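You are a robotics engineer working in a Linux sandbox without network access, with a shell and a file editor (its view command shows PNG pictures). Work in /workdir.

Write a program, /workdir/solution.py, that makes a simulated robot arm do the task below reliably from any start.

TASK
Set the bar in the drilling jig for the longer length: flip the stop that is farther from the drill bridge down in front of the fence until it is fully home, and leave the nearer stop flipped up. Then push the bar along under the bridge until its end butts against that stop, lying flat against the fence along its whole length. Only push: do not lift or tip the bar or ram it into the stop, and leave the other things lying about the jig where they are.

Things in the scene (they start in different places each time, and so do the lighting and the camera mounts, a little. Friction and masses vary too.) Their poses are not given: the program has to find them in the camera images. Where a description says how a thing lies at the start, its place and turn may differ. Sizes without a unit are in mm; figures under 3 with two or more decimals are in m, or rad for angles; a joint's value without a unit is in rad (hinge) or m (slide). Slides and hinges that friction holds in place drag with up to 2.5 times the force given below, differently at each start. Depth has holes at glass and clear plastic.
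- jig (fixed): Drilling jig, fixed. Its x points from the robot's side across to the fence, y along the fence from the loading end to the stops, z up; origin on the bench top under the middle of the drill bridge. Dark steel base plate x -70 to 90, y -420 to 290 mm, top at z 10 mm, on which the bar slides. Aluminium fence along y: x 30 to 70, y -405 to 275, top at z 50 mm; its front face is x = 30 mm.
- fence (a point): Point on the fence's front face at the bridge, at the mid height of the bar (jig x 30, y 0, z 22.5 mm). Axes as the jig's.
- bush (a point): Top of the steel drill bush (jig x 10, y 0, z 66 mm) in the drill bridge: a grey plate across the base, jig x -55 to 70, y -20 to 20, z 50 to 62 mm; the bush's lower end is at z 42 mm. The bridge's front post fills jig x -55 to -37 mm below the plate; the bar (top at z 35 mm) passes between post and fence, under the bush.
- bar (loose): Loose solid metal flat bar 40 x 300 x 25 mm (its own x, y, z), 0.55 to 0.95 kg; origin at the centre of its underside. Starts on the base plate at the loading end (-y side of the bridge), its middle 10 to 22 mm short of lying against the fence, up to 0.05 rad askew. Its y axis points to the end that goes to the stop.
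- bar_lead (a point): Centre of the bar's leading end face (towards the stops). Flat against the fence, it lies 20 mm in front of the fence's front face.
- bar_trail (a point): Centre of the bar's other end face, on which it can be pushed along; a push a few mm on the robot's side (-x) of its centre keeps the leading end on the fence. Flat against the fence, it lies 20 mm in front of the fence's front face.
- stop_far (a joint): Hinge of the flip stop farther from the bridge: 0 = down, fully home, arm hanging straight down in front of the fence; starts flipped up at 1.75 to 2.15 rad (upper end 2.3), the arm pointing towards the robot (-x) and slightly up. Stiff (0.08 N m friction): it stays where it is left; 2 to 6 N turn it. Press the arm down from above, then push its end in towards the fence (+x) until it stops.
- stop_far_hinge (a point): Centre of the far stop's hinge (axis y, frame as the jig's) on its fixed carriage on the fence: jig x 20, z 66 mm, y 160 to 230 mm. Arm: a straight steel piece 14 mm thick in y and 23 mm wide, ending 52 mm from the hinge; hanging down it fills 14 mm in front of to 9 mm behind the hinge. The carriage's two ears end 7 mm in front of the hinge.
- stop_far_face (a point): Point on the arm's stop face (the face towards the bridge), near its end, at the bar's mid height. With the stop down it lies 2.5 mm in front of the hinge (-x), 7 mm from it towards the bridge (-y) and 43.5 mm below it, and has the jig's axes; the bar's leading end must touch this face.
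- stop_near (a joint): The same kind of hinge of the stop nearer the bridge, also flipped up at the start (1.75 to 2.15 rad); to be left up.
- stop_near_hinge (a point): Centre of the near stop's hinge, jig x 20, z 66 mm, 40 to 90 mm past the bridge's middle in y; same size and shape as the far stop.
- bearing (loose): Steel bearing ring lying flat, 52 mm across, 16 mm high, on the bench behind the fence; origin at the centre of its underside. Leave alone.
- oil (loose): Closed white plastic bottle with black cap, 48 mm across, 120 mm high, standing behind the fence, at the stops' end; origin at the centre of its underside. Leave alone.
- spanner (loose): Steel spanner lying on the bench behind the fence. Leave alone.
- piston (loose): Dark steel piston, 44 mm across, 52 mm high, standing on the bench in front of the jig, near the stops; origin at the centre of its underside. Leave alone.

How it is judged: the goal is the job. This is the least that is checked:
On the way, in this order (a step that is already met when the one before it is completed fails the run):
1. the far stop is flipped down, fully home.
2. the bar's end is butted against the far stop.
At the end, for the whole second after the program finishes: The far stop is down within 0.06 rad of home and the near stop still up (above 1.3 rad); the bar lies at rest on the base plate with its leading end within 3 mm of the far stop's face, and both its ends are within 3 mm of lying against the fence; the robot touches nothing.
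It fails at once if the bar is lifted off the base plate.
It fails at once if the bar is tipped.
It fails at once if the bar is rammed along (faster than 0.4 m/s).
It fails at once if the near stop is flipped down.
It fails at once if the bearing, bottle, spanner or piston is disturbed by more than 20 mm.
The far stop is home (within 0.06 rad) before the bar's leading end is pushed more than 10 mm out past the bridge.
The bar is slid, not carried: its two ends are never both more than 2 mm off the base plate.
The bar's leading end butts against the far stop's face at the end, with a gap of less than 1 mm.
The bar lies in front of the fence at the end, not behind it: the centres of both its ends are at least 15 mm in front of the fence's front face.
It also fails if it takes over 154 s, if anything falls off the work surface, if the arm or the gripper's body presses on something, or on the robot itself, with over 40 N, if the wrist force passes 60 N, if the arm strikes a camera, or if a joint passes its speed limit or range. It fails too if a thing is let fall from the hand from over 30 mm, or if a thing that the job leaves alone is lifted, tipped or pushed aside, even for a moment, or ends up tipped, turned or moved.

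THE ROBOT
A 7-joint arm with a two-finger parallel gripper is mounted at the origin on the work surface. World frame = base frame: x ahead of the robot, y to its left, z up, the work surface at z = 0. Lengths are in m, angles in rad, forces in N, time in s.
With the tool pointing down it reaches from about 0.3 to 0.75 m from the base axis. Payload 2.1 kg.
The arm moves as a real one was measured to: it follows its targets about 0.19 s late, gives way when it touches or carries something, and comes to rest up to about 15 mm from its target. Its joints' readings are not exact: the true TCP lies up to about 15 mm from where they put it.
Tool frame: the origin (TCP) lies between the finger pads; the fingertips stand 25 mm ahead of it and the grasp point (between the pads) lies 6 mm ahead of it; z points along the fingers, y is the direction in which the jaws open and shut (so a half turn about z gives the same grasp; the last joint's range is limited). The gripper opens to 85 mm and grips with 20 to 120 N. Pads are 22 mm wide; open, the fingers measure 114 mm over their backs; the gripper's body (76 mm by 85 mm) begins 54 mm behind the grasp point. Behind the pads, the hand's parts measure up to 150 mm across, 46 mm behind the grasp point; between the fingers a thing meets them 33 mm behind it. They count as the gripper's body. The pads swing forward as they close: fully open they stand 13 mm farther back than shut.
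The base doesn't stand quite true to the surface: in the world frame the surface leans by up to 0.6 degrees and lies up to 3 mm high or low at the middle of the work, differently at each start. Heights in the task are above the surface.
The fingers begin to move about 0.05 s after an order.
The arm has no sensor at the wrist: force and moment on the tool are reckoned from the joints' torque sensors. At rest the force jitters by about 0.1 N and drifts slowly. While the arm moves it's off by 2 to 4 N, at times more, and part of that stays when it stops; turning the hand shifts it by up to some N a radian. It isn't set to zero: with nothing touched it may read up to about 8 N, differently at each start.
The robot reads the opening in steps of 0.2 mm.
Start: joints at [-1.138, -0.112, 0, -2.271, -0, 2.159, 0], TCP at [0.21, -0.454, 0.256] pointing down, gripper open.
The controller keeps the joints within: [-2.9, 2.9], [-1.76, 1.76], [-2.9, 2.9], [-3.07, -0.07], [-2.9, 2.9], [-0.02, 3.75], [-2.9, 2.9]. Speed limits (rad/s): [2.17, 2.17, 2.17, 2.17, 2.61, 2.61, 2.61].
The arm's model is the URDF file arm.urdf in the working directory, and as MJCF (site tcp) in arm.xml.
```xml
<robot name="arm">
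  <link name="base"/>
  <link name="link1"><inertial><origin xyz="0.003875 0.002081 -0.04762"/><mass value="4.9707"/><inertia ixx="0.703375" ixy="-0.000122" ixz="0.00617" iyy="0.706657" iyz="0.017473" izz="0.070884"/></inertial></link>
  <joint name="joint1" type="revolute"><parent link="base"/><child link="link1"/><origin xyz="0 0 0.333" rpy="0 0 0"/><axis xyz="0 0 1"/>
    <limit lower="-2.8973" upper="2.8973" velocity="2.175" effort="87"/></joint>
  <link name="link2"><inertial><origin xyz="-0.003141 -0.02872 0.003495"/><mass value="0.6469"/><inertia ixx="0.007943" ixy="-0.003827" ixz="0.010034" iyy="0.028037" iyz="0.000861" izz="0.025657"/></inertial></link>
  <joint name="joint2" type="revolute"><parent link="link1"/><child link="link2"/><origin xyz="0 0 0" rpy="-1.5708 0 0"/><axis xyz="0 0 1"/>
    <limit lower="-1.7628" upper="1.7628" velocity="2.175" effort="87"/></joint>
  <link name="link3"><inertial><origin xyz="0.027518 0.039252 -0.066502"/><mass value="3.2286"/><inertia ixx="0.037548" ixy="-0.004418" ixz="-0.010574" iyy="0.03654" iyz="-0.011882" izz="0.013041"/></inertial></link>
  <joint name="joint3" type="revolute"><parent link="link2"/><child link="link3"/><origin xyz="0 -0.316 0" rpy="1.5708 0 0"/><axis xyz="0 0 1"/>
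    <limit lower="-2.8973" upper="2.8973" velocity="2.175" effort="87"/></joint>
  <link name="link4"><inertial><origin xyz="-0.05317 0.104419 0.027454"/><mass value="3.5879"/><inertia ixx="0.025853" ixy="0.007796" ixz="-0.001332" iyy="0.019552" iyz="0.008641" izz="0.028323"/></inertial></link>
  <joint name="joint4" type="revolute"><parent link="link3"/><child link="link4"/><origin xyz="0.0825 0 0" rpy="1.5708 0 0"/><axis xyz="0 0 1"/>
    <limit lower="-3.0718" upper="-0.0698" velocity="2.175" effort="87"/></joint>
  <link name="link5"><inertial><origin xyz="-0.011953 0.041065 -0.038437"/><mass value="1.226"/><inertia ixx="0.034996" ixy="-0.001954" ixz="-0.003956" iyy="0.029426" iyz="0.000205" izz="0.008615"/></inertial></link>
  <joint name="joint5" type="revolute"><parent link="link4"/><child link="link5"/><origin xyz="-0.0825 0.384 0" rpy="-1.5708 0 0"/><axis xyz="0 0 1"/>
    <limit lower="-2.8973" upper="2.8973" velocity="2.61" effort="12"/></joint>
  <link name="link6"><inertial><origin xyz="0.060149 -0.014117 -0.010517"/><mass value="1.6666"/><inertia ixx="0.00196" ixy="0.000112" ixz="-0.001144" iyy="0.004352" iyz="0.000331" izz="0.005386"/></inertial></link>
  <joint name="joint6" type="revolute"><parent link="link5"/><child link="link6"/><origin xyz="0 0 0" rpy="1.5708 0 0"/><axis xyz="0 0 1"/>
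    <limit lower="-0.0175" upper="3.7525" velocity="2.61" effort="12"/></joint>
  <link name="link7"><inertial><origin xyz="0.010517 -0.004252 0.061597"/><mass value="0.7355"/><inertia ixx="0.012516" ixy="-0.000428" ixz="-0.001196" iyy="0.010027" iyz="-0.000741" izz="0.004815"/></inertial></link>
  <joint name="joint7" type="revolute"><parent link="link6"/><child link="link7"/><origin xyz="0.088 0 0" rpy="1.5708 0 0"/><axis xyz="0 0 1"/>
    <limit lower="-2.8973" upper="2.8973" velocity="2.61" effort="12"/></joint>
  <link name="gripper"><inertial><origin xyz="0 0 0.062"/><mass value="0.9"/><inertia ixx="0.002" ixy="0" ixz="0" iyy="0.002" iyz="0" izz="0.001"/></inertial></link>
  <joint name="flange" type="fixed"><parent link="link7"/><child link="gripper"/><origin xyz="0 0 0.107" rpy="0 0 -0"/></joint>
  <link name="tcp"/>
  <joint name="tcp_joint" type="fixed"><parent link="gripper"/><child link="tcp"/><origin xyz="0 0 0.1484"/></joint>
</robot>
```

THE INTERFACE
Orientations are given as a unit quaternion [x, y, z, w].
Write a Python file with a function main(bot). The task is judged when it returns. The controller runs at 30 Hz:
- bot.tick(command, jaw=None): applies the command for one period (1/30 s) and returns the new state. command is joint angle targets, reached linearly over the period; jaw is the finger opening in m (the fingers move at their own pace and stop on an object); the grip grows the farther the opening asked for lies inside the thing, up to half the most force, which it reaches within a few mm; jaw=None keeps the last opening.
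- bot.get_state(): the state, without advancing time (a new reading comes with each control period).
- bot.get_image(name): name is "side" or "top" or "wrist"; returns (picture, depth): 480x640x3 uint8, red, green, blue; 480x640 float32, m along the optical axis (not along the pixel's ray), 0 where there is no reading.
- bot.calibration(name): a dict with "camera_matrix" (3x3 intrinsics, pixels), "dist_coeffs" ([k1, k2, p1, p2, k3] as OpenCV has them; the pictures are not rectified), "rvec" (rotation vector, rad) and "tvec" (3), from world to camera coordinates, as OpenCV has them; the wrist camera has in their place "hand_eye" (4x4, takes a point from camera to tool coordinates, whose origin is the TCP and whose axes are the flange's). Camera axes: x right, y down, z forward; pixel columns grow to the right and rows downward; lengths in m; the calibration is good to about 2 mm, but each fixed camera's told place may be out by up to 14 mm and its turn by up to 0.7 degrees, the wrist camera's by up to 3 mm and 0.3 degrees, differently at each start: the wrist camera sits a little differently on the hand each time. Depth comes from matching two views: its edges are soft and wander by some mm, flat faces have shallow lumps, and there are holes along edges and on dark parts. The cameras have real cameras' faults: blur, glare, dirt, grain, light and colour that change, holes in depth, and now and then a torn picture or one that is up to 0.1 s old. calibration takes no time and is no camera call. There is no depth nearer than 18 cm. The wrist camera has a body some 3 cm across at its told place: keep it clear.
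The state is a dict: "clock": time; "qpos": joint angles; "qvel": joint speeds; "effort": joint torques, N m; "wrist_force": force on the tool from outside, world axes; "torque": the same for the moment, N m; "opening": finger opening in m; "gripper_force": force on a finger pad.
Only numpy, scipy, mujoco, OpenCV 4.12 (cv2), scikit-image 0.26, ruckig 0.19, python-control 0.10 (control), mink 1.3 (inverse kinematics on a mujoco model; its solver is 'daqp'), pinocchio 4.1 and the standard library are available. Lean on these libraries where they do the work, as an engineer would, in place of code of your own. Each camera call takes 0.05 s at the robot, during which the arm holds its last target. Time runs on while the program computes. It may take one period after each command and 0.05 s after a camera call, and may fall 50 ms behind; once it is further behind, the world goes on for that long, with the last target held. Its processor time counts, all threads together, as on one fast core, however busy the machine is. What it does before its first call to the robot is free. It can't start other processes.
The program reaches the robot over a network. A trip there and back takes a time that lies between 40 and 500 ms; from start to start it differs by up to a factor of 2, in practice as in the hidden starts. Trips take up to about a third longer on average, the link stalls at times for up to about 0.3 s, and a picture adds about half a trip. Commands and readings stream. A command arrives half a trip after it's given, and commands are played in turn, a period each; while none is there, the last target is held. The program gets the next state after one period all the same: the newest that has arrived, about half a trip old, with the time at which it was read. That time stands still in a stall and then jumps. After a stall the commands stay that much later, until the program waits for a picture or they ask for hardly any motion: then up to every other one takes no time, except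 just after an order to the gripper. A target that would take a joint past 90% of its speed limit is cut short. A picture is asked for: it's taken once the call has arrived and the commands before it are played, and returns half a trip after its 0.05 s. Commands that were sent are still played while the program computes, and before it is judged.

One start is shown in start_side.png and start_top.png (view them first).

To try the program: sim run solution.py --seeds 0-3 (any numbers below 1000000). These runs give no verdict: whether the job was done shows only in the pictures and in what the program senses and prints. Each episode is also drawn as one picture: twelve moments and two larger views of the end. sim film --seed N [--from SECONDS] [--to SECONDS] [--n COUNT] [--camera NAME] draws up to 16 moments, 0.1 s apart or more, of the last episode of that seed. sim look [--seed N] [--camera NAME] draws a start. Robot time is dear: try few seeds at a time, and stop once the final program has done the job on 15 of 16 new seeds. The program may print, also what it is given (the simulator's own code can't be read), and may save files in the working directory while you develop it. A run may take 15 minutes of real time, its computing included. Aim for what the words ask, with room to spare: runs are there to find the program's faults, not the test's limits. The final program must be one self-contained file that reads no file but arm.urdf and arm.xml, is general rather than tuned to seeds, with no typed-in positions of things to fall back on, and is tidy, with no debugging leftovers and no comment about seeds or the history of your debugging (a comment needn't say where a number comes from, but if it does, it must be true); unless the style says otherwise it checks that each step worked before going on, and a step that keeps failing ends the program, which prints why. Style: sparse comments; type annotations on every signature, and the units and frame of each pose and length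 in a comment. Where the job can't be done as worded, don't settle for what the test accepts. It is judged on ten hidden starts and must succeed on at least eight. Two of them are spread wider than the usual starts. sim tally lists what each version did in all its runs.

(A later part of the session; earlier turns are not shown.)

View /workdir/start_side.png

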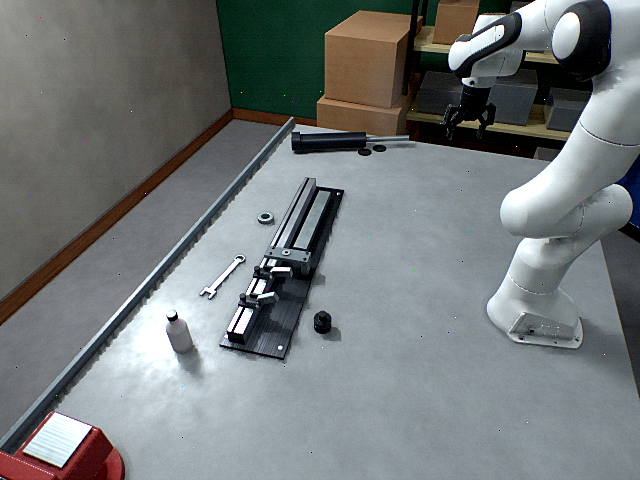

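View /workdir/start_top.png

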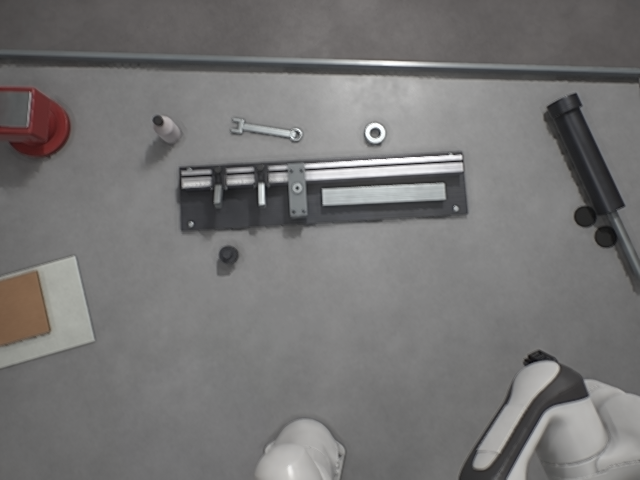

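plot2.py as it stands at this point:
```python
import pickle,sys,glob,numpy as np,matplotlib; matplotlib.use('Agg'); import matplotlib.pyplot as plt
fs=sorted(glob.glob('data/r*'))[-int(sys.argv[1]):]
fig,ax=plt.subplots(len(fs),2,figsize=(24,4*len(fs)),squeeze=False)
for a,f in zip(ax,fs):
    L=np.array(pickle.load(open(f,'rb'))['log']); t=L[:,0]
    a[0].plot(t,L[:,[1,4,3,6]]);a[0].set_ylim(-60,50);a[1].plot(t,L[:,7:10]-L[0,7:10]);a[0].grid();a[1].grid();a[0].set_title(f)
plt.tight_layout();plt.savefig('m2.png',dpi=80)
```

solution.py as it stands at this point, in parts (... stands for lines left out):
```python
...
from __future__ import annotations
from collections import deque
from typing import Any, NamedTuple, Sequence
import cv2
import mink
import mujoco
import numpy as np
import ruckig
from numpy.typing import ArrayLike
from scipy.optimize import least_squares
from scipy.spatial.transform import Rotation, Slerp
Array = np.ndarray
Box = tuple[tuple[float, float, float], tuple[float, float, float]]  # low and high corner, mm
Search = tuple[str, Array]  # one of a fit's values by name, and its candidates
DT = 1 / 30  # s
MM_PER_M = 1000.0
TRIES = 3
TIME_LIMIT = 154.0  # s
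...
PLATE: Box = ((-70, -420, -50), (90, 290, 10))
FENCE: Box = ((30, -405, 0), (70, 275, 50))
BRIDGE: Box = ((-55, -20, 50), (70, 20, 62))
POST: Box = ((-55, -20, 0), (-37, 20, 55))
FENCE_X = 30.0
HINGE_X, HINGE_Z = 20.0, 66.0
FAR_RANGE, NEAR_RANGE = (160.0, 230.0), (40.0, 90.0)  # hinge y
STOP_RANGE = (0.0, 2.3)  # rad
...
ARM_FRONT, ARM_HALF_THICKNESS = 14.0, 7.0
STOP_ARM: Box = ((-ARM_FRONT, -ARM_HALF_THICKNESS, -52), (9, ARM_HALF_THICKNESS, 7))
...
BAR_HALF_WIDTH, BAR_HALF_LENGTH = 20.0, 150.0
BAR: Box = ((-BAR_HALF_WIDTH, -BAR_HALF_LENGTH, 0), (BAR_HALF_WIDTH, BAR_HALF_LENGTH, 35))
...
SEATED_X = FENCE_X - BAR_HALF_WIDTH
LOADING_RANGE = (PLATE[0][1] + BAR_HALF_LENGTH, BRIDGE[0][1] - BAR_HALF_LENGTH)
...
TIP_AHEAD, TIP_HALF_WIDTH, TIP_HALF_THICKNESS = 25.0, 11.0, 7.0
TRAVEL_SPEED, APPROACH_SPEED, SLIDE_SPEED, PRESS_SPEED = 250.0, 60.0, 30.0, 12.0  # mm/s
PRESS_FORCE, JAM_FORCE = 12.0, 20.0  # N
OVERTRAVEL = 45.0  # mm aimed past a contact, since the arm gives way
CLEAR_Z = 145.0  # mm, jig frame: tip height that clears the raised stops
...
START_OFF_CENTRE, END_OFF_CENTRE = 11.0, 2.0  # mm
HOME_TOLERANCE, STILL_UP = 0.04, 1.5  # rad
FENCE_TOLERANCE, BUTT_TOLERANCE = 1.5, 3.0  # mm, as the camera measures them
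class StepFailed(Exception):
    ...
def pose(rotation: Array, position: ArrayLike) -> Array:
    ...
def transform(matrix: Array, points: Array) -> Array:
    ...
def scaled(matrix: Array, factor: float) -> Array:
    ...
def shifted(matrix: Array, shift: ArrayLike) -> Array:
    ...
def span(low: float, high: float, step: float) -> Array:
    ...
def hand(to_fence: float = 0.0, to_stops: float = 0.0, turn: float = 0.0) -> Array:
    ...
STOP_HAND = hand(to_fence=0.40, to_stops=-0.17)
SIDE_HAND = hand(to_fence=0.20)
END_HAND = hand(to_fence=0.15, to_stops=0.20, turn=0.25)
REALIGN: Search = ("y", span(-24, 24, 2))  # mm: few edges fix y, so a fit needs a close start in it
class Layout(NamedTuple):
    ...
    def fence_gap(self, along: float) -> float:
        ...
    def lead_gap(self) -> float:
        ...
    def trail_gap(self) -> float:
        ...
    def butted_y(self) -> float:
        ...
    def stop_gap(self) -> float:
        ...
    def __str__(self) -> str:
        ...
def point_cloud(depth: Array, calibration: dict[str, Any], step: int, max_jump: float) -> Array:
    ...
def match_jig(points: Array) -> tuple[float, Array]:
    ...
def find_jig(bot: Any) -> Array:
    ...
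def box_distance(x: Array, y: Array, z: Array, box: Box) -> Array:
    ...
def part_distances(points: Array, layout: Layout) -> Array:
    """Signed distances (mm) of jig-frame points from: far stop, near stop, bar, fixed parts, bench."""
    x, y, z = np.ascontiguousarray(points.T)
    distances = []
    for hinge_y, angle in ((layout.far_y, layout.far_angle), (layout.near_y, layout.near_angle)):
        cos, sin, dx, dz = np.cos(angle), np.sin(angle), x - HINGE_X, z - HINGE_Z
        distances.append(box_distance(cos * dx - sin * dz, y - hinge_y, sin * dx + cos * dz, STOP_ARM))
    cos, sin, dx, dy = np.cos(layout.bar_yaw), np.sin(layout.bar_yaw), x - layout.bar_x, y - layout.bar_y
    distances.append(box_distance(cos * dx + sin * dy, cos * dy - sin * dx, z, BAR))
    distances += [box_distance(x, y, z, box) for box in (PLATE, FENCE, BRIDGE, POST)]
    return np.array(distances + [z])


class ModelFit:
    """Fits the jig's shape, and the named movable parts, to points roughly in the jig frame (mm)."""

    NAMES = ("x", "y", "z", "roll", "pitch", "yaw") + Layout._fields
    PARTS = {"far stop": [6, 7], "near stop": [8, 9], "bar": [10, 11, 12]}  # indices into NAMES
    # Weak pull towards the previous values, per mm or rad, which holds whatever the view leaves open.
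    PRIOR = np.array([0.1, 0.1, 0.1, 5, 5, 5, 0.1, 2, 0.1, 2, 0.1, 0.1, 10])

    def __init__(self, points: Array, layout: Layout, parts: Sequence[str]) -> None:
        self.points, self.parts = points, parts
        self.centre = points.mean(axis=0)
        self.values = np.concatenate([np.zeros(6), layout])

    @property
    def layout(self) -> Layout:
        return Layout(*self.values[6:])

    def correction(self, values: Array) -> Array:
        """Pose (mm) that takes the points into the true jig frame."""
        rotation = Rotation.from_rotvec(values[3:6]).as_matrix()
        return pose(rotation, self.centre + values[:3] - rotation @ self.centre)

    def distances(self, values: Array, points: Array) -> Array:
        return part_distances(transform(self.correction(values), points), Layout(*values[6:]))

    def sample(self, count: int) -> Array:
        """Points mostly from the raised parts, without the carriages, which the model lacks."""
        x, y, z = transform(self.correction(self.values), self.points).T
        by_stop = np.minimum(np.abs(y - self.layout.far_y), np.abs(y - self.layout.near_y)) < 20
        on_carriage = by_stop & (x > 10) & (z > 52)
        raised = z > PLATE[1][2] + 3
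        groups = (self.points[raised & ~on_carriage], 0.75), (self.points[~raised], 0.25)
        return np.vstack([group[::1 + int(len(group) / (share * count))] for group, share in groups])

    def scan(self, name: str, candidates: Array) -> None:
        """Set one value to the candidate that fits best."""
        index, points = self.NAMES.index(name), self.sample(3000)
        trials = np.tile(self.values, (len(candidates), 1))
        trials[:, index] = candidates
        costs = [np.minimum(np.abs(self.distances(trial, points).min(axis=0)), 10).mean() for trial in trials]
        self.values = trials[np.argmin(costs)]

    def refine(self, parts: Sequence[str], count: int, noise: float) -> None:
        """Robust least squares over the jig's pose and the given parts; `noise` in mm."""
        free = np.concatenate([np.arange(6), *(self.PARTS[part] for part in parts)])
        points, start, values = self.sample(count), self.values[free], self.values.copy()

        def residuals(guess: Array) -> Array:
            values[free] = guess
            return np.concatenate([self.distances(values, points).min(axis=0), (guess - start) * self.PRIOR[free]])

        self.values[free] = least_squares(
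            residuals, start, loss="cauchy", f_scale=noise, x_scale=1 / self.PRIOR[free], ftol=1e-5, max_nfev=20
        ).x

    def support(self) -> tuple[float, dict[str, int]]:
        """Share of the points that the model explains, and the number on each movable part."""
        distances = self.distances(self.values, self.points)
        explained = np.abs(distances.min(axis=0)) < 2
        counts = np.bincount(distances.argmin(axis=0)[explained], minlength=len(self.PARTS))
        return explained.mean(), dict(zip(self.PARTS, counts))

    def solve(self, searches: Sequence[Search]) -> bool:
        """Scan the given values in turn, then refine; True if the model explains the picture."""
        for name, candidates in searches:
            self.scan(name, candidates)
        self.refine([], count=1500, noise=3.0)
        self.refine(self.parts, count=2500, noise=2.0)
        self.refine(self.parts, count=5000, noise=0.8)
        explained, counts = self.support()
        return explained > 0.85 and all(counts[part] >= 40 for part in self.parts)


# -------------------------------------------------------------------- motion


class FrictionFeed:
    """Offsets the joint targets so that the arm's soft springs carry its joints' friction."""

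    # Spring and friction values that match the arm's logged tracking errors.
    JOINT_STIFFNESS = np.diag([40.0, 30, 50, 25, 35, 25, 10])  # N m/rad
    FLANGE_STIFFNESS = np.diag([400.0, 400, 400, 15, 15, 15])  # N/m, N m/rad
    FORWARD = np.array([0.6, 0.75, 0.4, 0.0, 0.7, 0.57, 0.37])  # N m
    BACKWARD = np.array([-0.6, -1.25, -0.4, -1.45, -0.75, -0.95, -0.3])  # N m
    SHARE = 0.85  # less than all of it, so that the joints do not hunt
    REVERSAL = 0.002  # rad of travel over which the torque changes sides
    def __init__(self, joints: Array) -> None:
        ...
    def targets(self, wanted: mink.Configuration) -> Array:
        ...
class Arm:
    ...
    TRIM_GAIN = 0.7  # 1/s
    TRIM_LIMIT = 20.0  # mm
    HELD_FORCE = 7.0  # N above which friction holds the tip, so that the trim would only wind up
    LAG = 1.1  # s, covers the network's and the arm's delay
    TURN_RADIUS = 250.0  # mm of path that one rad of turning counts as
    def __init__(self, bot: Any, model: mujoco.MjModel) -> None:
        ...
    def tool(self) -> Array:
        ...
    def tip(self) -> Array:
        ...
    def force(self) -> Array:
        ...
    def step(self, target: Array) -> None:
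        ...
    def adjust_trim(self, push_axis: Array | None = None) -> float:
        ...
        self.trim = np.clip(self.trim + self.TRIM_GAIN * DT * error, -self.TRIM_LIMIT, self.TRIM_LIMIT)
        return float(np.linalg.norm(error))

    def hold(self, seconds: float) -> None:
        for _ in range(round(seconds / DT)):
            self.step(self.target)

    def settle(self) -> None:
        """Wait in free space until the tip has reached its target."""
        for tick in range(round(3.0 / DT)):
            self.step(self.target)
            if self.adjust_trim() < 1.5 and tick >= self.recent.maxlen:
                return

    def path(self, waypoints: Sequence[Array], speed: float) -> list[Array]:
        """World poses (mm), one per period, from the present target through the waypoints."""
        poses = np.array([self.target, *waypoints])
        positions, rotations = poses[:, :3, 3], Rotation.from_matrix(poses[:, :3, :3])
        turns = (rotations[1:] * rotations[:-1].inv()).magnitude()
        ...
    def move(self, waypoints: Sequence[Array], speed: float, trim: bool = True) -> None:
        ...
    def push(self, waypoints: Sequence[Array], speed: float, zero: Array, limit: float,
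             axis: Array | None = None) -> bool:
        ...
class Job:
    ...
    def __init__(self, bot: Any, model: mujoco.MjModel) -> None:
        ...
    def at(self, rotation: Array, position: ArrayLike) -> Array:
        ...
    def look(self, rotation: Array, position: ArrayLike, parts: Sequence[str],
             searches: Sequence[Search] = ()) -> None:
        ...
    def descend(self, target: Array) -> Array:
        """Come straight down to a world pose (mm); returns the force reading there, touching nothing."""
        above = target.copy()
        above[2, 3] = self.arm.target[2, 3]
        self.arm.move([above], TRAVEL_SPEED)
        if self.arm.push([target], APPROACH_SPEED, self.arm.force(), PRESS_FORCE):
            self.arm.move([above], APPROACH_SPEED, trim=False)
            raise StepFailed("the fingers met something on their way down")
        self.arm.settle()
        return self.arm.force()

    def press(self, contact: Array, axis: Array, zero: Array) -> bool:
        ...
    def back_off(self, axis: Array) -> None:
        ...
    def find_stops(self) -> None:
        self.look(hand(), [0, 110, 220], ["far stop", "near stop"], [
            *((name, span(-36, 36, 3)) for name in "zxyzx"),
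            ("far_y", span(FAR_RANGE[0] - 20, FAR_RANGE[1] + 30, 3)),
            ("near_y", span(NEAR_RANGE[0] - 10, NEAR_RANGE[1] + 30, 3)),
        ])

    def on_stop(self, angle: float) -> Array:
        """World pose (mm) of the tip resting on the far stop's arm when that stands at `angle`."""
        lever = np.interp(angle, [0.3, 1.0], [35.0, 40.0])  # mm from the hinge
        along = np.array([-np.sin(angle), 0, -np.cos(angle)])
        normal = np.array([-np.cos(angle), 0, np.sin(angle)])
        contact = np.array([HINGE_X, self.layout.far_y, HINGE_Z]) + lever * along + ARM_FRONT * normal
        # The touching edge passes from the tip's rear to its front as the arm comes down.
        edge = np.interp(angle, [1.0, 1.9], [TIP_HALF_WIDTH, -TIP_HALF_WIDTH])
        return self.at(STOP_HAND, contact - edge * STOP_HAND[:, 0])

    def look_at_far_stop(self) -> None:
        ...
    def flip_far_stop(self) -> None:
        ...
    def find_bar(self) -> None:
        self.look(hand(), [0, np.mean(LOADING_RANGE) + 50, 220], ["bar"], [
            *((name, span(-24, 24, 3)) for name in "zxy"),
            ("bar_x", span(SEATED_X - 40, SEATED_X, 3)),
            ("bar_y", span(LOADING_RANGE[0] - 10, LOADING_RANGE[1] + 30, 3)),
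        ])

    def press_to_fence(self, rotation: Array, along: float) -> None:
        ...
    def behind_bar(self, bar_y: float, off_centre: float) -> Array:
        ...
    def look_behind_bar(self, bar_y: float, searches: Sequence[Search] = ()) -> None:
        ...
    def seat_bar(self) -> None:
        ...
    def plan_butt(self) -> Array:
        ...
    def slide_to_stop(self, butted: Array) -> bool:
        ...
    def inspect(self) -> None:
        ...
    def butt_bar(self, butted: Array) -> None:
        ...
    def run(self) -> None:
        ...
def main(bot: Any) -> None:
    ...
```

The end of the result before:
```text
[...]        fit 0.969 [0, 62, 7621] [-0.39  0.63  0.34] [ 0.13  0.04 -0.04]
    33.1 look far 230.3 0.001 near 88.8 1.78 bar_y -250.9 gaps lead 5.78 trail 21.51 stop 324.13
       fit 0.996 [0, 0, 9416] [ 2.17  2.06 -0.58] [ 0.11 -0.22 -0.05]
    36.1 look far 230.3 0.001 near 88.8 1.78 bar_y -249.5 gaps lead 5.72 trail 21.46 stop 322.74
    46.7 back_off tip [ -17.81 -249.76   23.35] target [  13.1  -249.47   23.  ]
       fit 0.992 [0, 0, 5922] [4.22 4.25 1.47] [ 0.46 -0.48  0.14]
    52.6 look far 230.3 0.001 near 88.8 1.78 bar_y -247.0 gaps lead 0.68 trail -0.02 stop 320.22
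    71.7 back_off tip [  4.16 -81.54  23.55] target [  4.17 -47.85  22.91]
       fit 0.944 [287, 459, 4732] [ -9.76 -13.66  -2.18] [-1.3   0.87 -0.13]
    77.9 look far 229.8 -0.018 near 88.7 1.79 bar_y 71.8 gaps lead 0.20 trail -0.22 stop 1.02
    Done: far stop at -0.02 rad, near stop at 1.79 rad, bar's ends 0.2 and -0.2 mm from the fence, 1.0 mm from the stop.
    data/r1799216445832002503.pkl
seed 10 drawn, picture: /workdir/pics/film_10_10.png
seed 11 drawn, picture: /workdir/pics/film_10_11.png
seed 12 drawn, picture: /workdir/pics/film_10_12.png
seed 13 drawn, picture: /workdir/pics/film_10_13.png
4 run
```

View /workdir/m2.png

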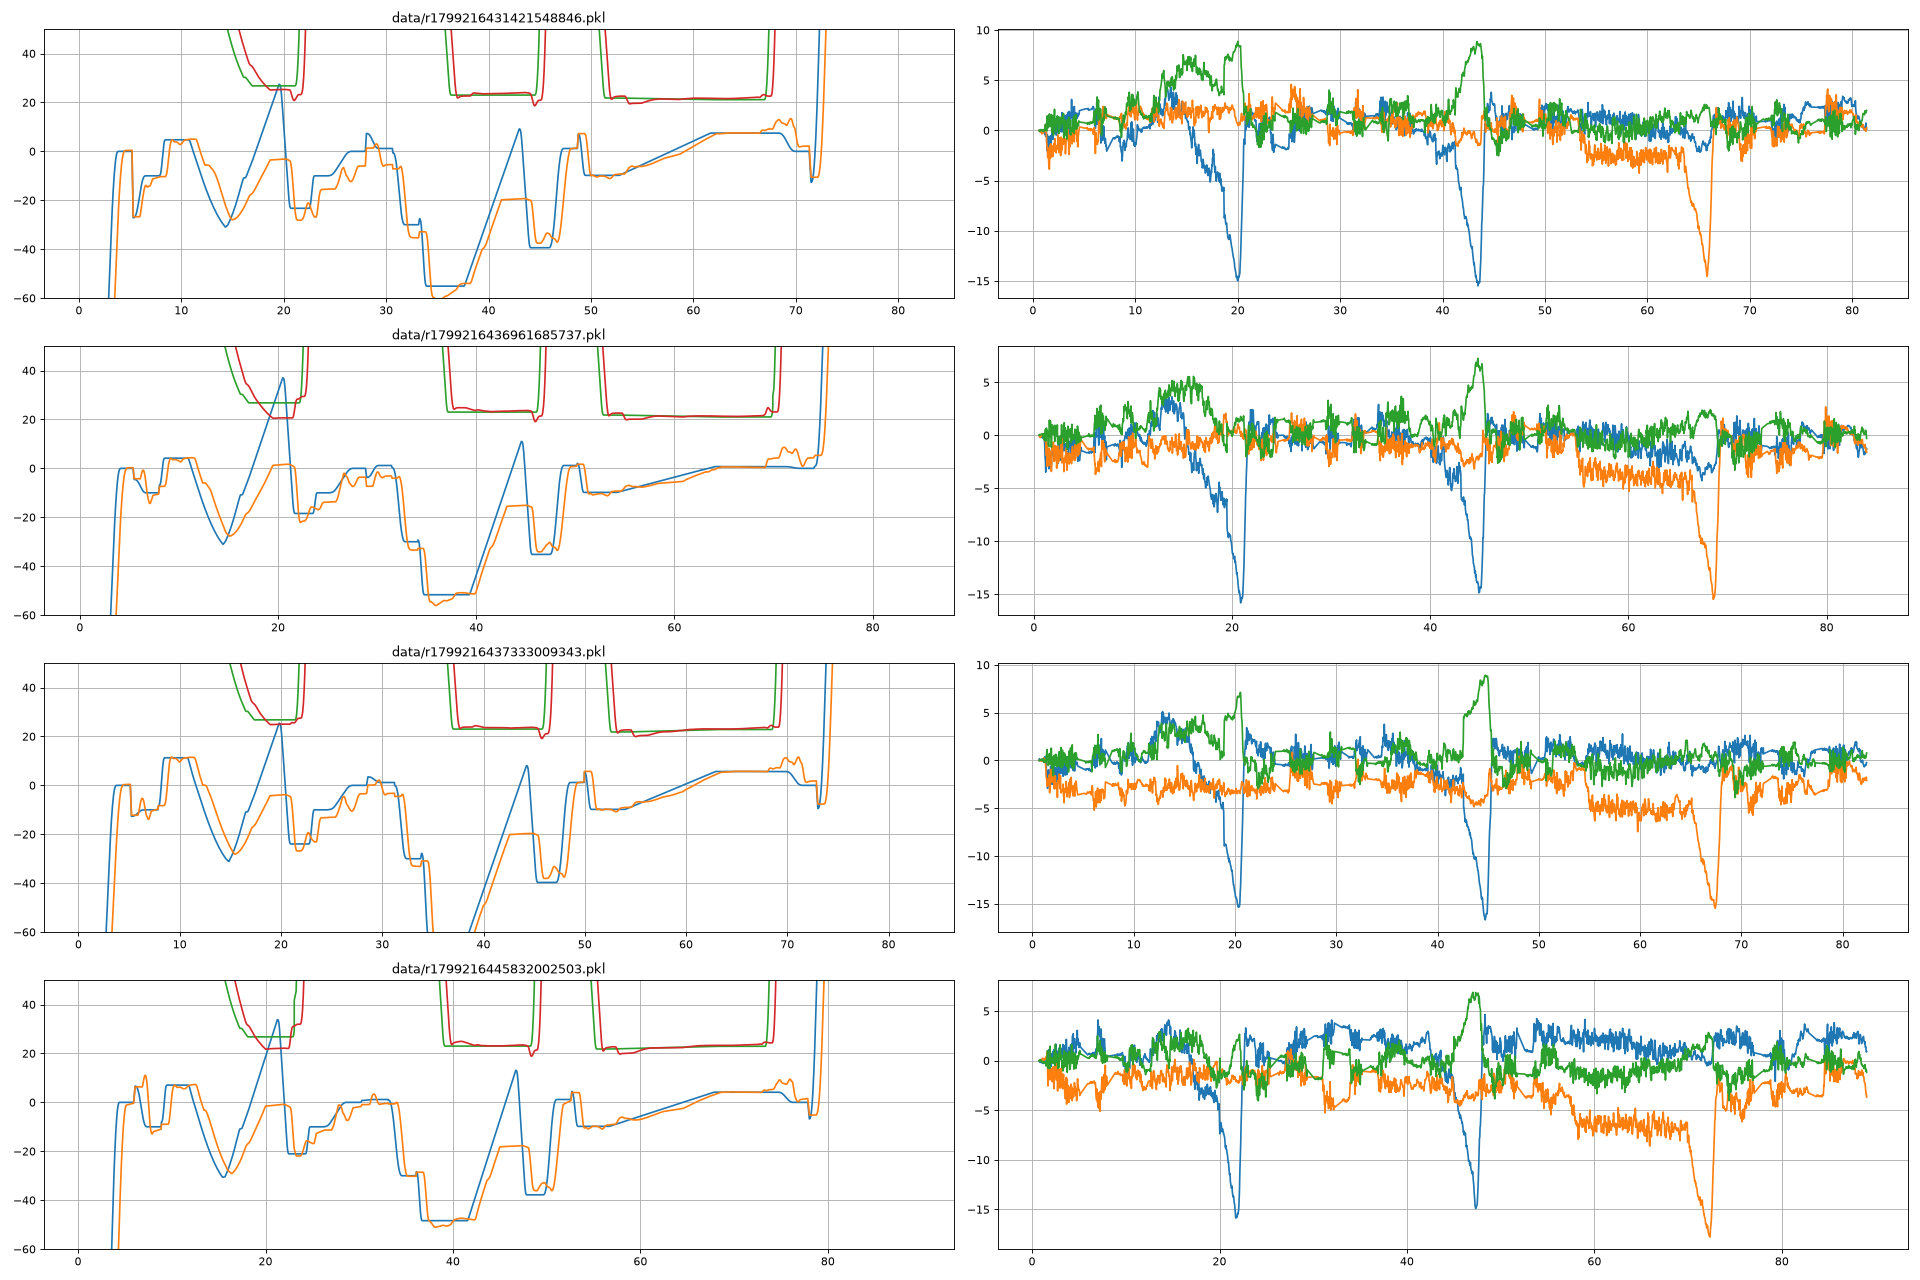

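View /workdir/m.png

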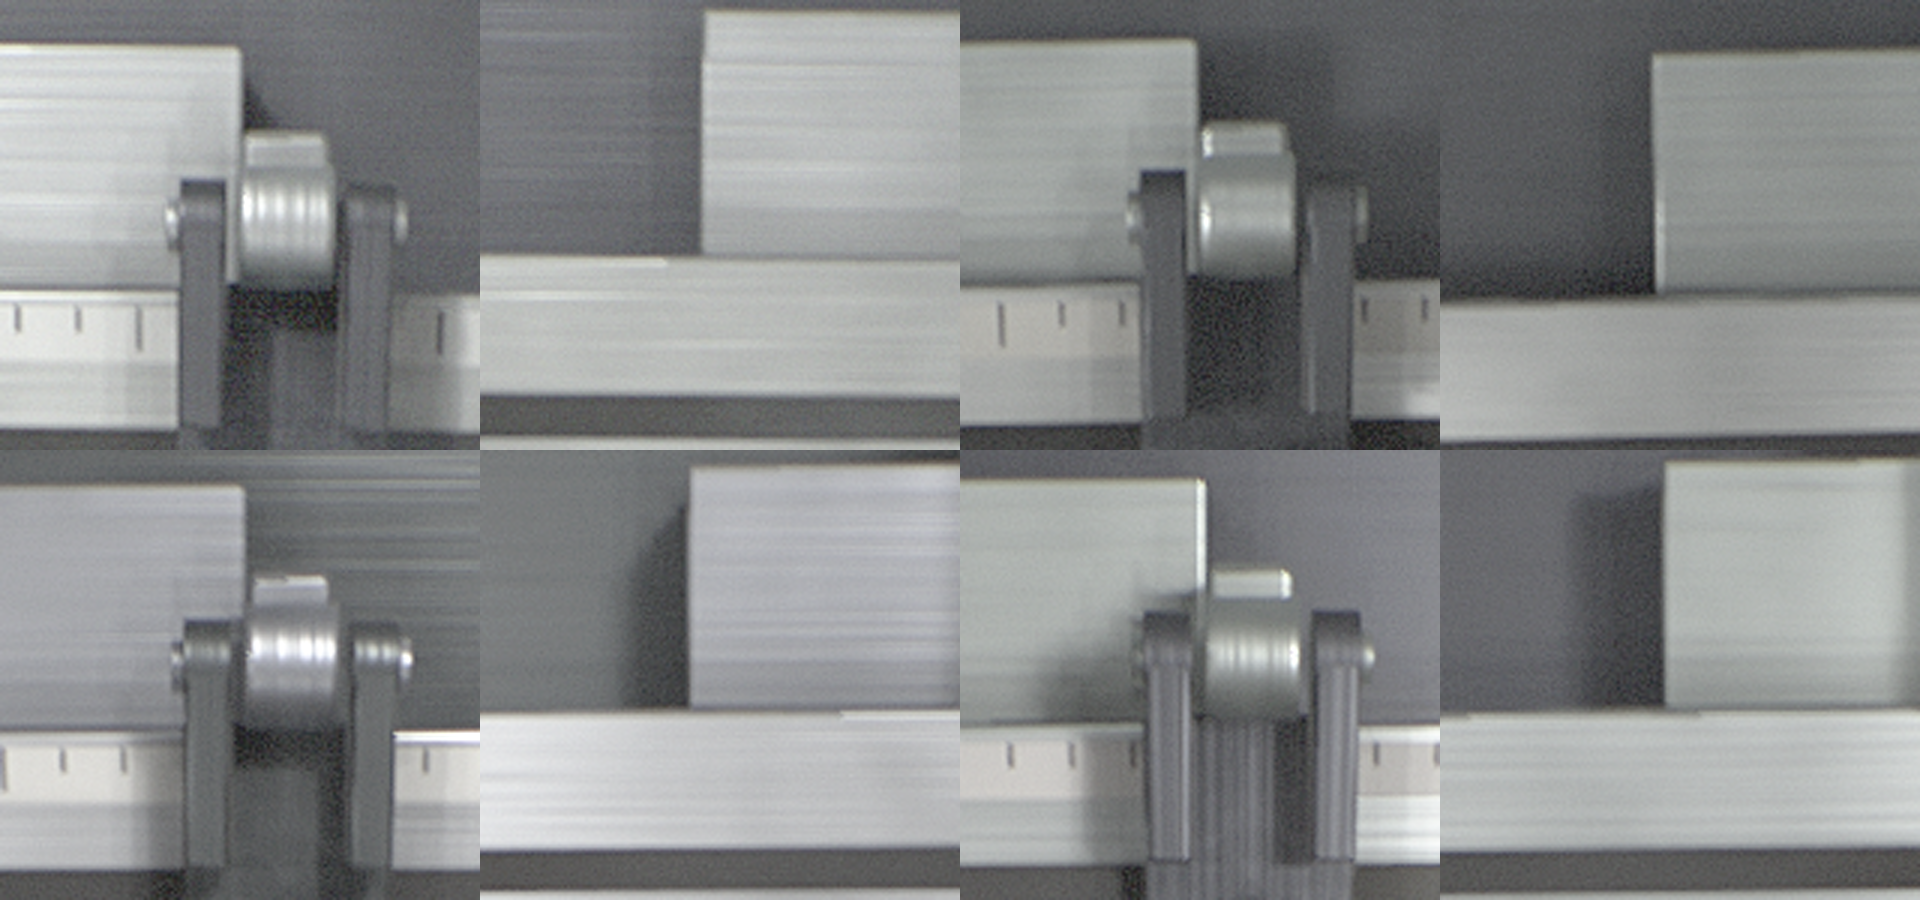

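```bash
cd /workdir; cat > edit3.py <<'E'
s=open('solution.py').read()
def rep(a,b):
    global s
    assert s.count(a)==1,a
    s=s.replace(a,b)
rep("span(-36, 36, 3)","span(-54, 54, 3)")
rep("span(-24, 24, 3)","span(-30, 30, 3)")
rep("span(SEATED_X - 40, SEATED_X, 3)","span(SEATED_X - 51, SEATED_X, 3)")
rep("span(LOADING_RANGE[0] - 10,","span(LOADING_RANGE[0] - 30,")
rep("[35.0, 40.0]","[33.0, 40.0]")
rep("    # Spring and friction values that match the arm's logged tracking errors.\n","")
rep('''    def settle(self) -> None:
        """Wait in free space until the tip has reached its target."""
        for tick in range(round(3.0 / DT)):
            self.step(self.target)
            if self.adjust_trim() < 1.5 and tick >= self.recent.maxlen:
                return
''','''    def settle(self) -> bool:
        """Wait in free space for the tip to reach its target; False if it stays well off."""
        for tick in range(round(4.0 / DT)):
            self.step(self.target)
            error = self.adjust_trim()  # mm
            if error < 1.5 and tick >= self.recent.maxlen:
                break
        return error < 6.0
''')
rep('''        if self.arm.push([target], APPROACH_SPEED, self.arm.force(), PRESS_FORCE):
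            self.arm.move([above], APPROACH_SPEED, trim=False)
            raise StepFailed("the fingers met something on their way down")
        self.arm.settle()
        return self.arm.force()
''','''        blocked = self.arm.push([target], APPROACH_SPEED, self.arm.force(), PRESS_FORCE)
        if blocked or not self.arm.settle():
            self.arm.move([above], APPROACH_SPEED, trim=False)
            raise StepFailed("the fingers met something on their way down")
        return self.arm.force()
''')
open('solution.py','w').write(s)
E
python edit3.py
cat > fault.py <<'E'

CLOSE=False
_n={'p':0,'s':0}
_press=Job.press
def _p(self,c,axis,zero):
    _n['p']+=1
    if _n['p']==1 and MODE==0: self.back_off(axis); return False
    return _press(self,c,axis,zero)
Job.press=_p
_sl=Job.slide_to_stop
def _s2(self,b):
    _n['s']+=1
    if _n['s']==1:
        if MODE==0:
            along=self.jig[:3,1]; z=self.descend(shifted(self.at(END_HAND,self.behind_bar(self.layout.bar_y,11)),-20*along))
            self.arm.push([shifted(b,-100*along)],SLIDE_SPEED,z,JAM_FORCE,along); self.back_off(along); return False
        b=shifted(b,-16*self.jig[:3,0])
    return _sl(self,b)
Job.slide_to_stop=_s2
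_ins=Job.inspect
def _i(self):
    _ins(self)
    if MODE==1 and _n['s']==1: self.layout=self.layout._replace(bar_x=self.layout.bar_x-2)
Job.inspect=_i
E
for m in 0 1; do (cat solution.py hooks.py fault.py; echo MODE=$m) > dev$m.py; done; sim run dev0.py --seeds 20 | grep -v ' fit '; sim run dev1.py --seeds 3 | grep -v ' fit '; python plot2.py 2
```

View /workdir/m2.png

```text
seed 20: ran (99.86 s, 0.62 s of it while the program computed)
  peaks (forces smoothed over 0.04 s; joint_speed as a share of its limit): {'wrist_N': 15.61, 'joint_speed': 0.47}
  printed:
    coarse 0.844 [562.   -50.    15.02] 0.01
    5.0 look far 190.6 1.769 near 42.3 1.86 bar_y -220.0 gaps lead 10.00 trail 10.00 stop 253.64
    7.7 look far 191.3 1.774 near 42.3 1.86 bar_y -220.0 gaps lead 10.00 trail 10.00 stop 254.25
    15.9 back_off tip [-22.23 190.79  41.95] target [-10.41 190.53  32.22]
    20.5 look far 191.4 0.585 near 42.3 1.86 bar_y -220.0 gaps lead 10.00 trail 10.00 stop 254.44
    29.1 back_off tip [ -0.09 190.17  24.18] target [ 25.78 190.72  28.78]
    33.7 look far 189.6 -0.010 near 42.3 1.86 bar_y -220.0 gaps lead 10.00 trail 10.00 stop 252.64
    37.2 look far 189.6 -0.010 near 42.3 1.86 bar_y -210.3 gaps lead 13.91 trail 28.28 stop 242.89
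    39.8 look far 189.6 -0.010 near 42.3 1.86 bar_y -207.6 gaps lead 13.90 trail 28.77 stop 240.24
    42.2 look far 189.6 -0.010 near 42.3 1.86 bar_y -206.1 gaps lead 14.04 trail 28.66 stop 238.76
    53.2 back_off tip [ -16.28 -206.7    23.72] target [  11.34 -206.12   23.  ]
    58.8 look far 189.6 -0.010 near 42.3 1.86 bar_y -205.8 gaps lead 0.65 trail -0.05 stop 238.40
    68.4 back_off tip [   1.47 -240.11   21.07] target [   4.87 -223.16   20.25]
    74.5 look far 192.3 -0.008 near 42.2 1.88 bar_y -71.9 gaps lead -0.46 trail 0.18 stop 107.17
    77.6 look far 192.3 -0.008 near 42.2 1.88 bar_y -71.4 gaps lead -0.15 trail 0.02 stop 106.67
    80.1 look far 192.3 -0.008 near 42.2 1.88 bar_y -72.7 gaps lead 0.33 trail -0.03 stop 108.05
    92.2 back_off tip [   0.43 -123.18   21.64] target [  1.96 -86.44  21.25]
    98.2 look far 191.5 -0.020 near 41.6 1.87 bar_y 33.3 gaps lead -0.01 trail -0.02 stop 1.21
    Done: far stop at -0.02 rad, near stop at 1.87 rad, bar's ends -0.0 and -0.0 mm from the fence, 1.2 mm from the stop.
    data/r1799216719027178995.pkl
seed 20 drawn, picture: /workdir/pics/film_11_20.png
1 run
seed 3: ran (125.25 s, 0.67 s of it while the program computed)
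  peaks (forces smoothed over 0.04 s; joint_speed as a share of its limit): {'wrist_N': 21.89, 'joint_speed': 0.53}
  printed:
    coarse 0.839 [578.   -58.     2.31] 0.02
    5.4 look far 165.7 1.968 near 59.5 1.91 bar_y -220.0 gaps lead 10.00 trail 10.00 stop 228.71
    8.2 look far 167.4 1.976 near 59.5 1.91 bar_y -220.0 gaps lead 10.00 trail 10.00 stop 230.44
    20.7 back_off tip [  0.92 166.16  21.45] target [ 34.18 166.71  28.78]
    25.6 look far 167.6 0.002 near 59.5 1.91 bar_y -220.0 gaps lead 10.00 trail 10.00 stop 230.56
    29.3 look far 167.6 0.002 near 59.5 1.91 bar_y -216.6 gaps lead 15.62 trail 26.81 stop 227.18
    32.0 look far 167.6 0.002 near 59.5 1.91 bar_y -215.9 gaps lead 15.16 trail 27.26 stop 226.46
    34.6 look far 167.6 0.002 near 59.5 1.91 bar_y -215.7 gaps lead 15.20 trail 27.18 stop 226.31
    46.0 back_off tip [ -14.99 -216.15   23.69] target [  13.9  -215.75   23.  ]
    51.8 look far 167.6 0.002 near 59.5 1.91 bar_y -213.0 gaps lead -0.55 trail -0.12 stop 223.56
    68.7 back_off tip [ -12.   -139.36   24.11] target [ -12.66 -101.86   22.34]
    74.9 look far 166.7 0.004 near 61.0 1.91 bar_y 12.3 gaps lead -0.02 trail 11.32 stop -2.65
    77.7 look far 166.7 0.004 near 61.0 1.91 bar_y 12.5 gaps lead -0.30 trail 11.83 stop -2.89
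    87.2 back_off tip [-15.57 131.32  23.35] target [ 10.82 132.55  23.  ]
    93.3 look far 166.7 0.004 near 61.0 1.91 bar_y 11.3 gaps lead 1.08 trail -0.37 stop -1.69
    101.9 back_off tip [ -15.4  -124.45   23.58] target [  17.09 -124.66   23.  ]
    107.3 look far 166.7 0.004 near 61.0 1.91 bar_y 10.9 gaps lead -0.14 trail -0.23 stop -1.23
    117.3 back_off tip [   0.33 -144.88   21.8 ] target [  -0.83 -106.75   21.8 ]
    123.5 look far 168.7 0.007 near 62.8 1.91 bar_y 11.1 gaps lead -0.17 trail 2.26 stop 0.52
    Stopped: no time is left to seat the bar: far stop at 0.01 rad, near stop at 1.91 rad, bar's ends -0.2 and 2.3 mm from the fence, 0.5 mm from the stop.
    data/r1799217027085128376.pkl
seed 3 drawn, picture: /workdir/pics/film_12_3.png
1 run
```

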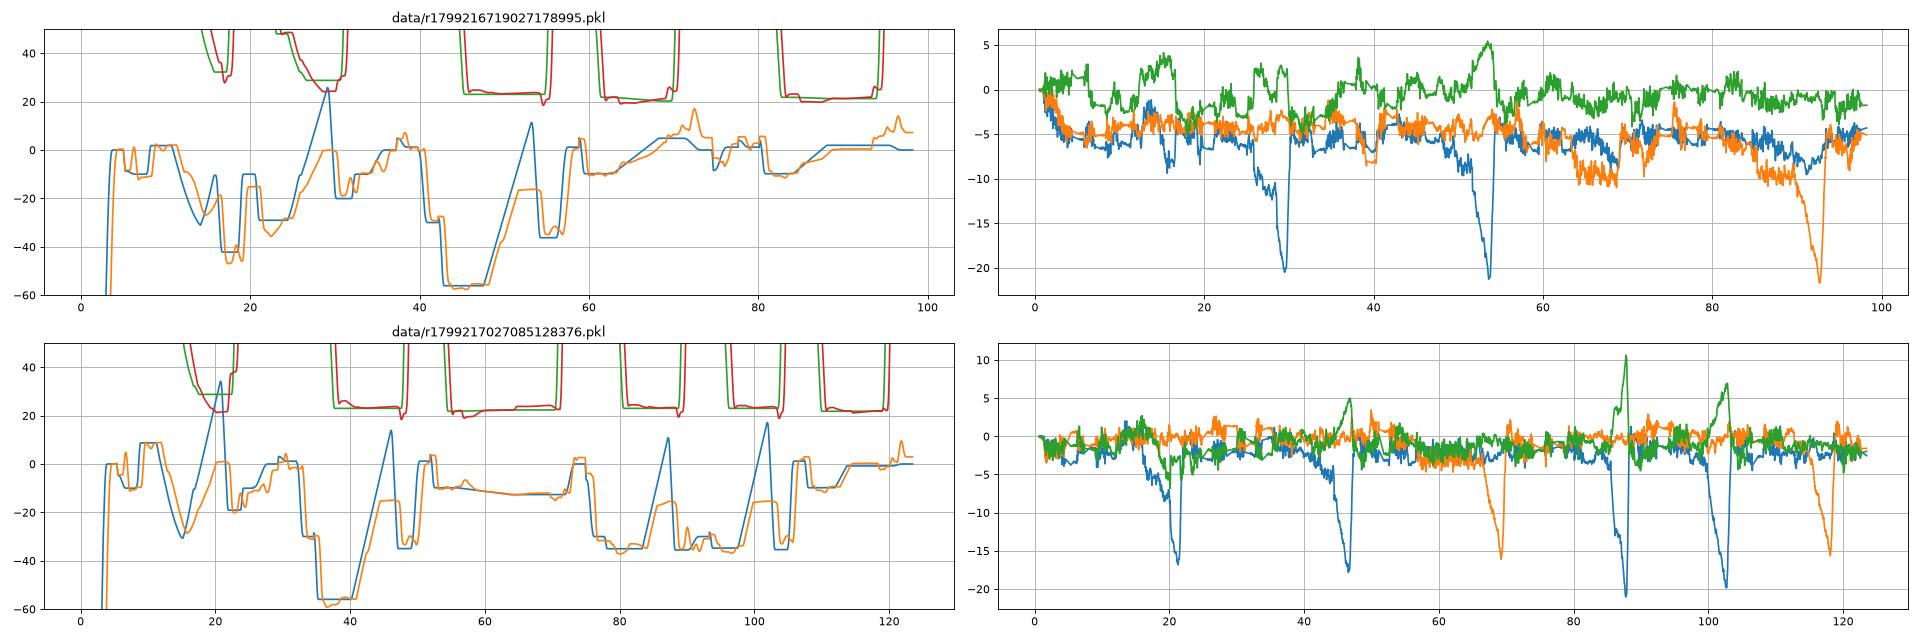

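```bash
cd /workdir; python - <<'E'
import pickle,glob,numpy as np
np.set_printoptions(suppress=True,precision=1,linewidth=170)
fs=sorted(glob.glob('data/r*'))
L=np.array(pickle.load(open(fs[-1],'rb'))['log']); print(L[(L[:,0]>112)&(L[:,0]<120)][::7,:13])
L=np.array(pickle.load(open(fs[-3],'rb'))['log']); print(L[(L[:,0]>68)&(L[:,0]<74.5)][::7,:13])
E
```

```text
[[ 112.    -9.5 -167.6   21.8   -9.3 -168.1   23.    -0.6    1.3   -0.1    2.1   -0.    -1.1]
 [ 112.3   -8.3 -165.    21.8   -9.4 -168.    22.8   -1.2    1.7   -0.     2.    -0.    -1.2]
 [ 112.5   -7.1 -162.5   21.8   -9.5 -168.    22.5   -0.9    1.3    0.2    2.    -0.    -1.4]
 [ 112.7   -5.9 -160.    21.8   -9.3 -167.4   22.3   -0.9    0.4    0.4    2.    -0.    -1.5]
 [ 113.    -4.7 -157.5   21.8   -8.1 -164.7   22.2   -2.7   -0.8   -0.3    2.    -0.    -1.6]
 [ 113.2   -3.5 -154.9   21.8   -6.6 -161.9   22.1   -1.6   -0.6    0.     2.    -0.    -1.6]
 [ 113.4   -2.3 -152.4   21.8   -5.3 -159.5   21.9   -0.8   -0.7    0.6    1.9   -0.    -1.6]
 [ 113.7   -1.1 -149.9   21.8   -4.  -157.1   21.9   -1.2   -0.2   -0.2    1.9   -0.    -1.7]
 [ 113.9   -0.8 -147.1   21.8   -2.7 -154.6   21.9    0.1   -0.4   -0.1    1.8   -0.    -1.7]
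 [ 114.1   -0.8 -144.3   21.8   -1.4 -152.1   21.9   -1.3   -1.3    0.1    1.7   -0.    -1.7]
 [ 114.4   -0.8 -141.5   21.8   -0.2 -149.6   21.8   -2.3   -0.1    0.7    1.6   -0.    -1.7]
 [ 114.6   -0.8 -138.7   21.8    0.2 -147.4   21.1   -1.3   -1.3   -0.2    1.5   -0.    -1.7]
 [ 114.8   -0.8 -135.9   21.8    0.2 -147.3   21.2   -1.2   -1.4    1.     1.3   -0.    -1.6]
 [ 114.8   -0.8 -133.1   21.8    0.2 -147.2   21.2   -1.2   -1.6    0.8    1.2   -0.    -1.5]
 [ 115.3   -0.8 -130.3   21.8    0.2 -146.1   21.3    0.5   -2.3    0.6    1.    -0.    -1.4]
 [ 115.5   -0.8 -127.5   21.8    0.2 -146.    21.3    0.4   -3.5    0.4    0.8   -0.    -1.3]
 [ 115.8   -0.8 -124.7   21.8    0.3 -145.8   21.4   -0.    -5.5    0.2    0.6   -0.    -1.2]
 [ 116.    -0.8 -121.9   21.8    0.3 -145.6   21.5   -0.1   -6.6    0.5    0.6   -0.    -1.2]
 [ 116.2   -0.8 -119.1   21.8    0.3 -145.5   21.5   -1.    -6.9    0.8    0.6   -0.    -1.2]
 [ 116.5   -0.8 -116.3   21.8    0.3 -145.3   21.6   -1.9   -8.4    0.6    0.6   -0.    -1.2]
 [ 116.7   -0.8 -113.5   21.8    0.3 -145.2   21.7   -1.7   -8.9    0.9    0.6   -0.    -1.2]
 [ 116.9   -0.8 -110.7   21.8    0.3 -145.1   21.7   -1.2   -9.6    0.1    0.6   -0.    -1.2]
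 [ 117.2   -0.8 -107.9   21.8    0.3 -144.9   21.8   -1.6  -10.6    0.7    0.6   -0.    -1.2]
 [ 117.4   -0.8 -107.5   21.8    0.3 -144.8   21.8   -1.1  -11.6    0.5    0.6   -0.    -1.2]
 [ 117.6   -0.8 -118.4   21.8    0.3 -144.7   21.9   -1.3  -12.3    0.7    0.6   -0.    -1.2]
 [ 117.9   -0.8 -132.4   21.8    0.4 -144.6   21.9   -1.2  -13.9    0.1    0.6   -0.    -1.2]
 [ 118.1   -0.8 -146.4   21.8    0.3 -144.5   22.    -1.3  -15.     0.1    0.6   -0.    -1.2]
 [ 118.3   -0.8 -160.    21.8    0.2 -144.9   22.1   -0.8  -11.4    0.4    0.6   -0.    -1.2]
 [ 118.6   -0.8 -164.9   21.8   -1.9 -145.6   21.9    0.4   -5.5    0.3    0.6   -0.    -1.2]
 [ 118.8   -0.8 -164.9   21.8   -2.4 -146.5   21.7   -0.1   -0.2    0.6    0.6   -0.    -1.2]
 [ 119.    -0.8 -164.9   22.1   -2.1 -152.7   22.6   -0.7    1.8   -0.     0.6   -0.    -1.2]
 [ 119.3   -0.8 -164.9   33.4   -2.2 -164.1   22.9   -0.6    2.2    0.4    0.6   -0.    -1.2]
 [ 119.5   -0.8 -164.9   65.7   -1.5 -165.7   22.2   -1.7    1.3   -0.2    0.6   -0.    -1.2]
 [ 119.7   -0.8 -164.9  107.8   -1.  -164.7   22.2   -2.1   -0.4    0.3    0.6   -0.    -1.2]
 [ 120.    -0.8 -164.9  136.8   -0.9 -164.2   32.    -0.7    0.3   -1.6    0.6   -0.    -1.2]]
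[[  68.     4.2  -90.5   22.9    3.3 -111.7   23.3   -1.3   -2.4    0.3    2.2   -1.5    0.9]
 [  68.2    4.2  -89.1   22.9    3.6 -104.7   23.3   -0.8   -1.6    1.2    2.2   -1.5    0.8]
 [  68.5    4.2  -86.3   22.9    3.9  -97.9   23.3   -1.5   -2.     0.9    2.2   -1.5    0.7]
 [  68.7    4.2  -83.5   22.9    4.1  -95.2   23.3   -1.1   -1.9    0.4    2.1   -1.5    0.6]
 [  68.9    4.2  -80.7   22.9    4.1  -94.8   23.3   -1.    -2.     1.6    2.1   -1.5    0.6]
 [  69.2    4.2  -77.9   22.9    4.2  -92.    23.3   -0.5   -1.7    1.3    2.1   -1.5    0.5]
 [  69.4    4.2  -75.1   22.9    4.2  -88.8   23.3   -0.5   -1.9    2.     2.1   -1.5    0.5]
 [  69.6    4.2  -72.3   22.9    4.3  -86.1   23.3   -0.1   -1.7    2.6    2.1   -1.5    0.4]
 [  69.9    4.2  -69.5   22.9    4.3  -83.4   23.3   -1.1   -1.9    1.5    2.1   -1.5    0.3]
 [  70.1    4.2  -66.7   22.9    4.3  -82.6   23.4   -1.4   -3.6    2.3    2.1   -1.5    0.3]
 [  70.3    4.2  -63.9   22.9    4.2  -82.4   23.4   -1.6   -4.8    2.3    2.1   -1.5    0.2]
 [  70.6    4.2  -61.1   22.9    4.2  -82.2   23.4   -1.3   -6.5    2.9    2.1   -1.5    0.2]
 [  70.8    4.2  -58.3   22.9    4.2  -82.1   23.4   -1.4   -7.5    2.7    2.1   -1.5    0.2]
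 [  71.     4.2  -55.5   22.9    4.2  -81.9   23.5   -1.4   -8.9    2.7    2.1   -1.5    0.2]
 [  71.3    4.2  -52.7   22.9    4.2  -81.8   23.5   -1.8   -9.3    2.6    2.1   -1.5    0.2]
 [  71.5    4.2  -49.9   22.9    4.2  -81.6   23.5   -1.3   -9.3    2.6    2.1   -1.5    0.2]
 [  71.7    4.2  -48.    22.9    4.2  -81.5   23.6   -1.6  -11.     2.9    2.1   -1.5    0.2]
 [  72.     4.2  -55.5   22.9    4.1  -81.4   23.6   -2.3  -12.1    3.8    2.1   -1.5    0.2]
 [  72.2    4.2  -69.5   22.9    4.1  -81.2   23.6   -2.   -12.7    4.1    2.1   -1.5    0.2]
 [  72.4    4.2  -83.5   22.9    4.1  -81.3   23.6   -2.   -11.6    3.8    2.1   -1.5    0.2]
 [  72.7    4.2  -97.1   22.9    4.1  -82.    23.8   -0.9   -5.9    1.4    2.1   -1.5    0.2]
 [  72.9    4.2 -101.5   22.9    4.1  -83.    23.8    0.3    0.1    0.7    2.1   -1.5    0.2]
 [  73.1    4.2 -101.5   22.9    4.9  -88.2   24.4   -0.1    2.7    0.5    2.1   -1.5    0.2]
 [  73.4    4.2 -101.5   23.2    4.9 -101.8   24.6    0.6    1.6    1.     2.1   -1.5    0.2]
 [  73.6    4.2 -101.5   34.5    5.  -106.5   24.4    0.3    2.4    0.2    2.1   -1.5    0.2]
 [  73.8    4.2 -101.5   66.7    5.2 -104.7   24.3    0.3    0.     0.     2.1   -1.5    0.2]
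 [  74.1    4.2 -101.5  108.6    5.2 -104.6   24.4   -0.1   -0.2   -0.2    2.1   -1.5    0.2]
 [  74.3    4.2 -101.5  137.1    5.9 -103.6   33.6    1.     1.1   -1.9    2.1   -1.5    0.2]]
```

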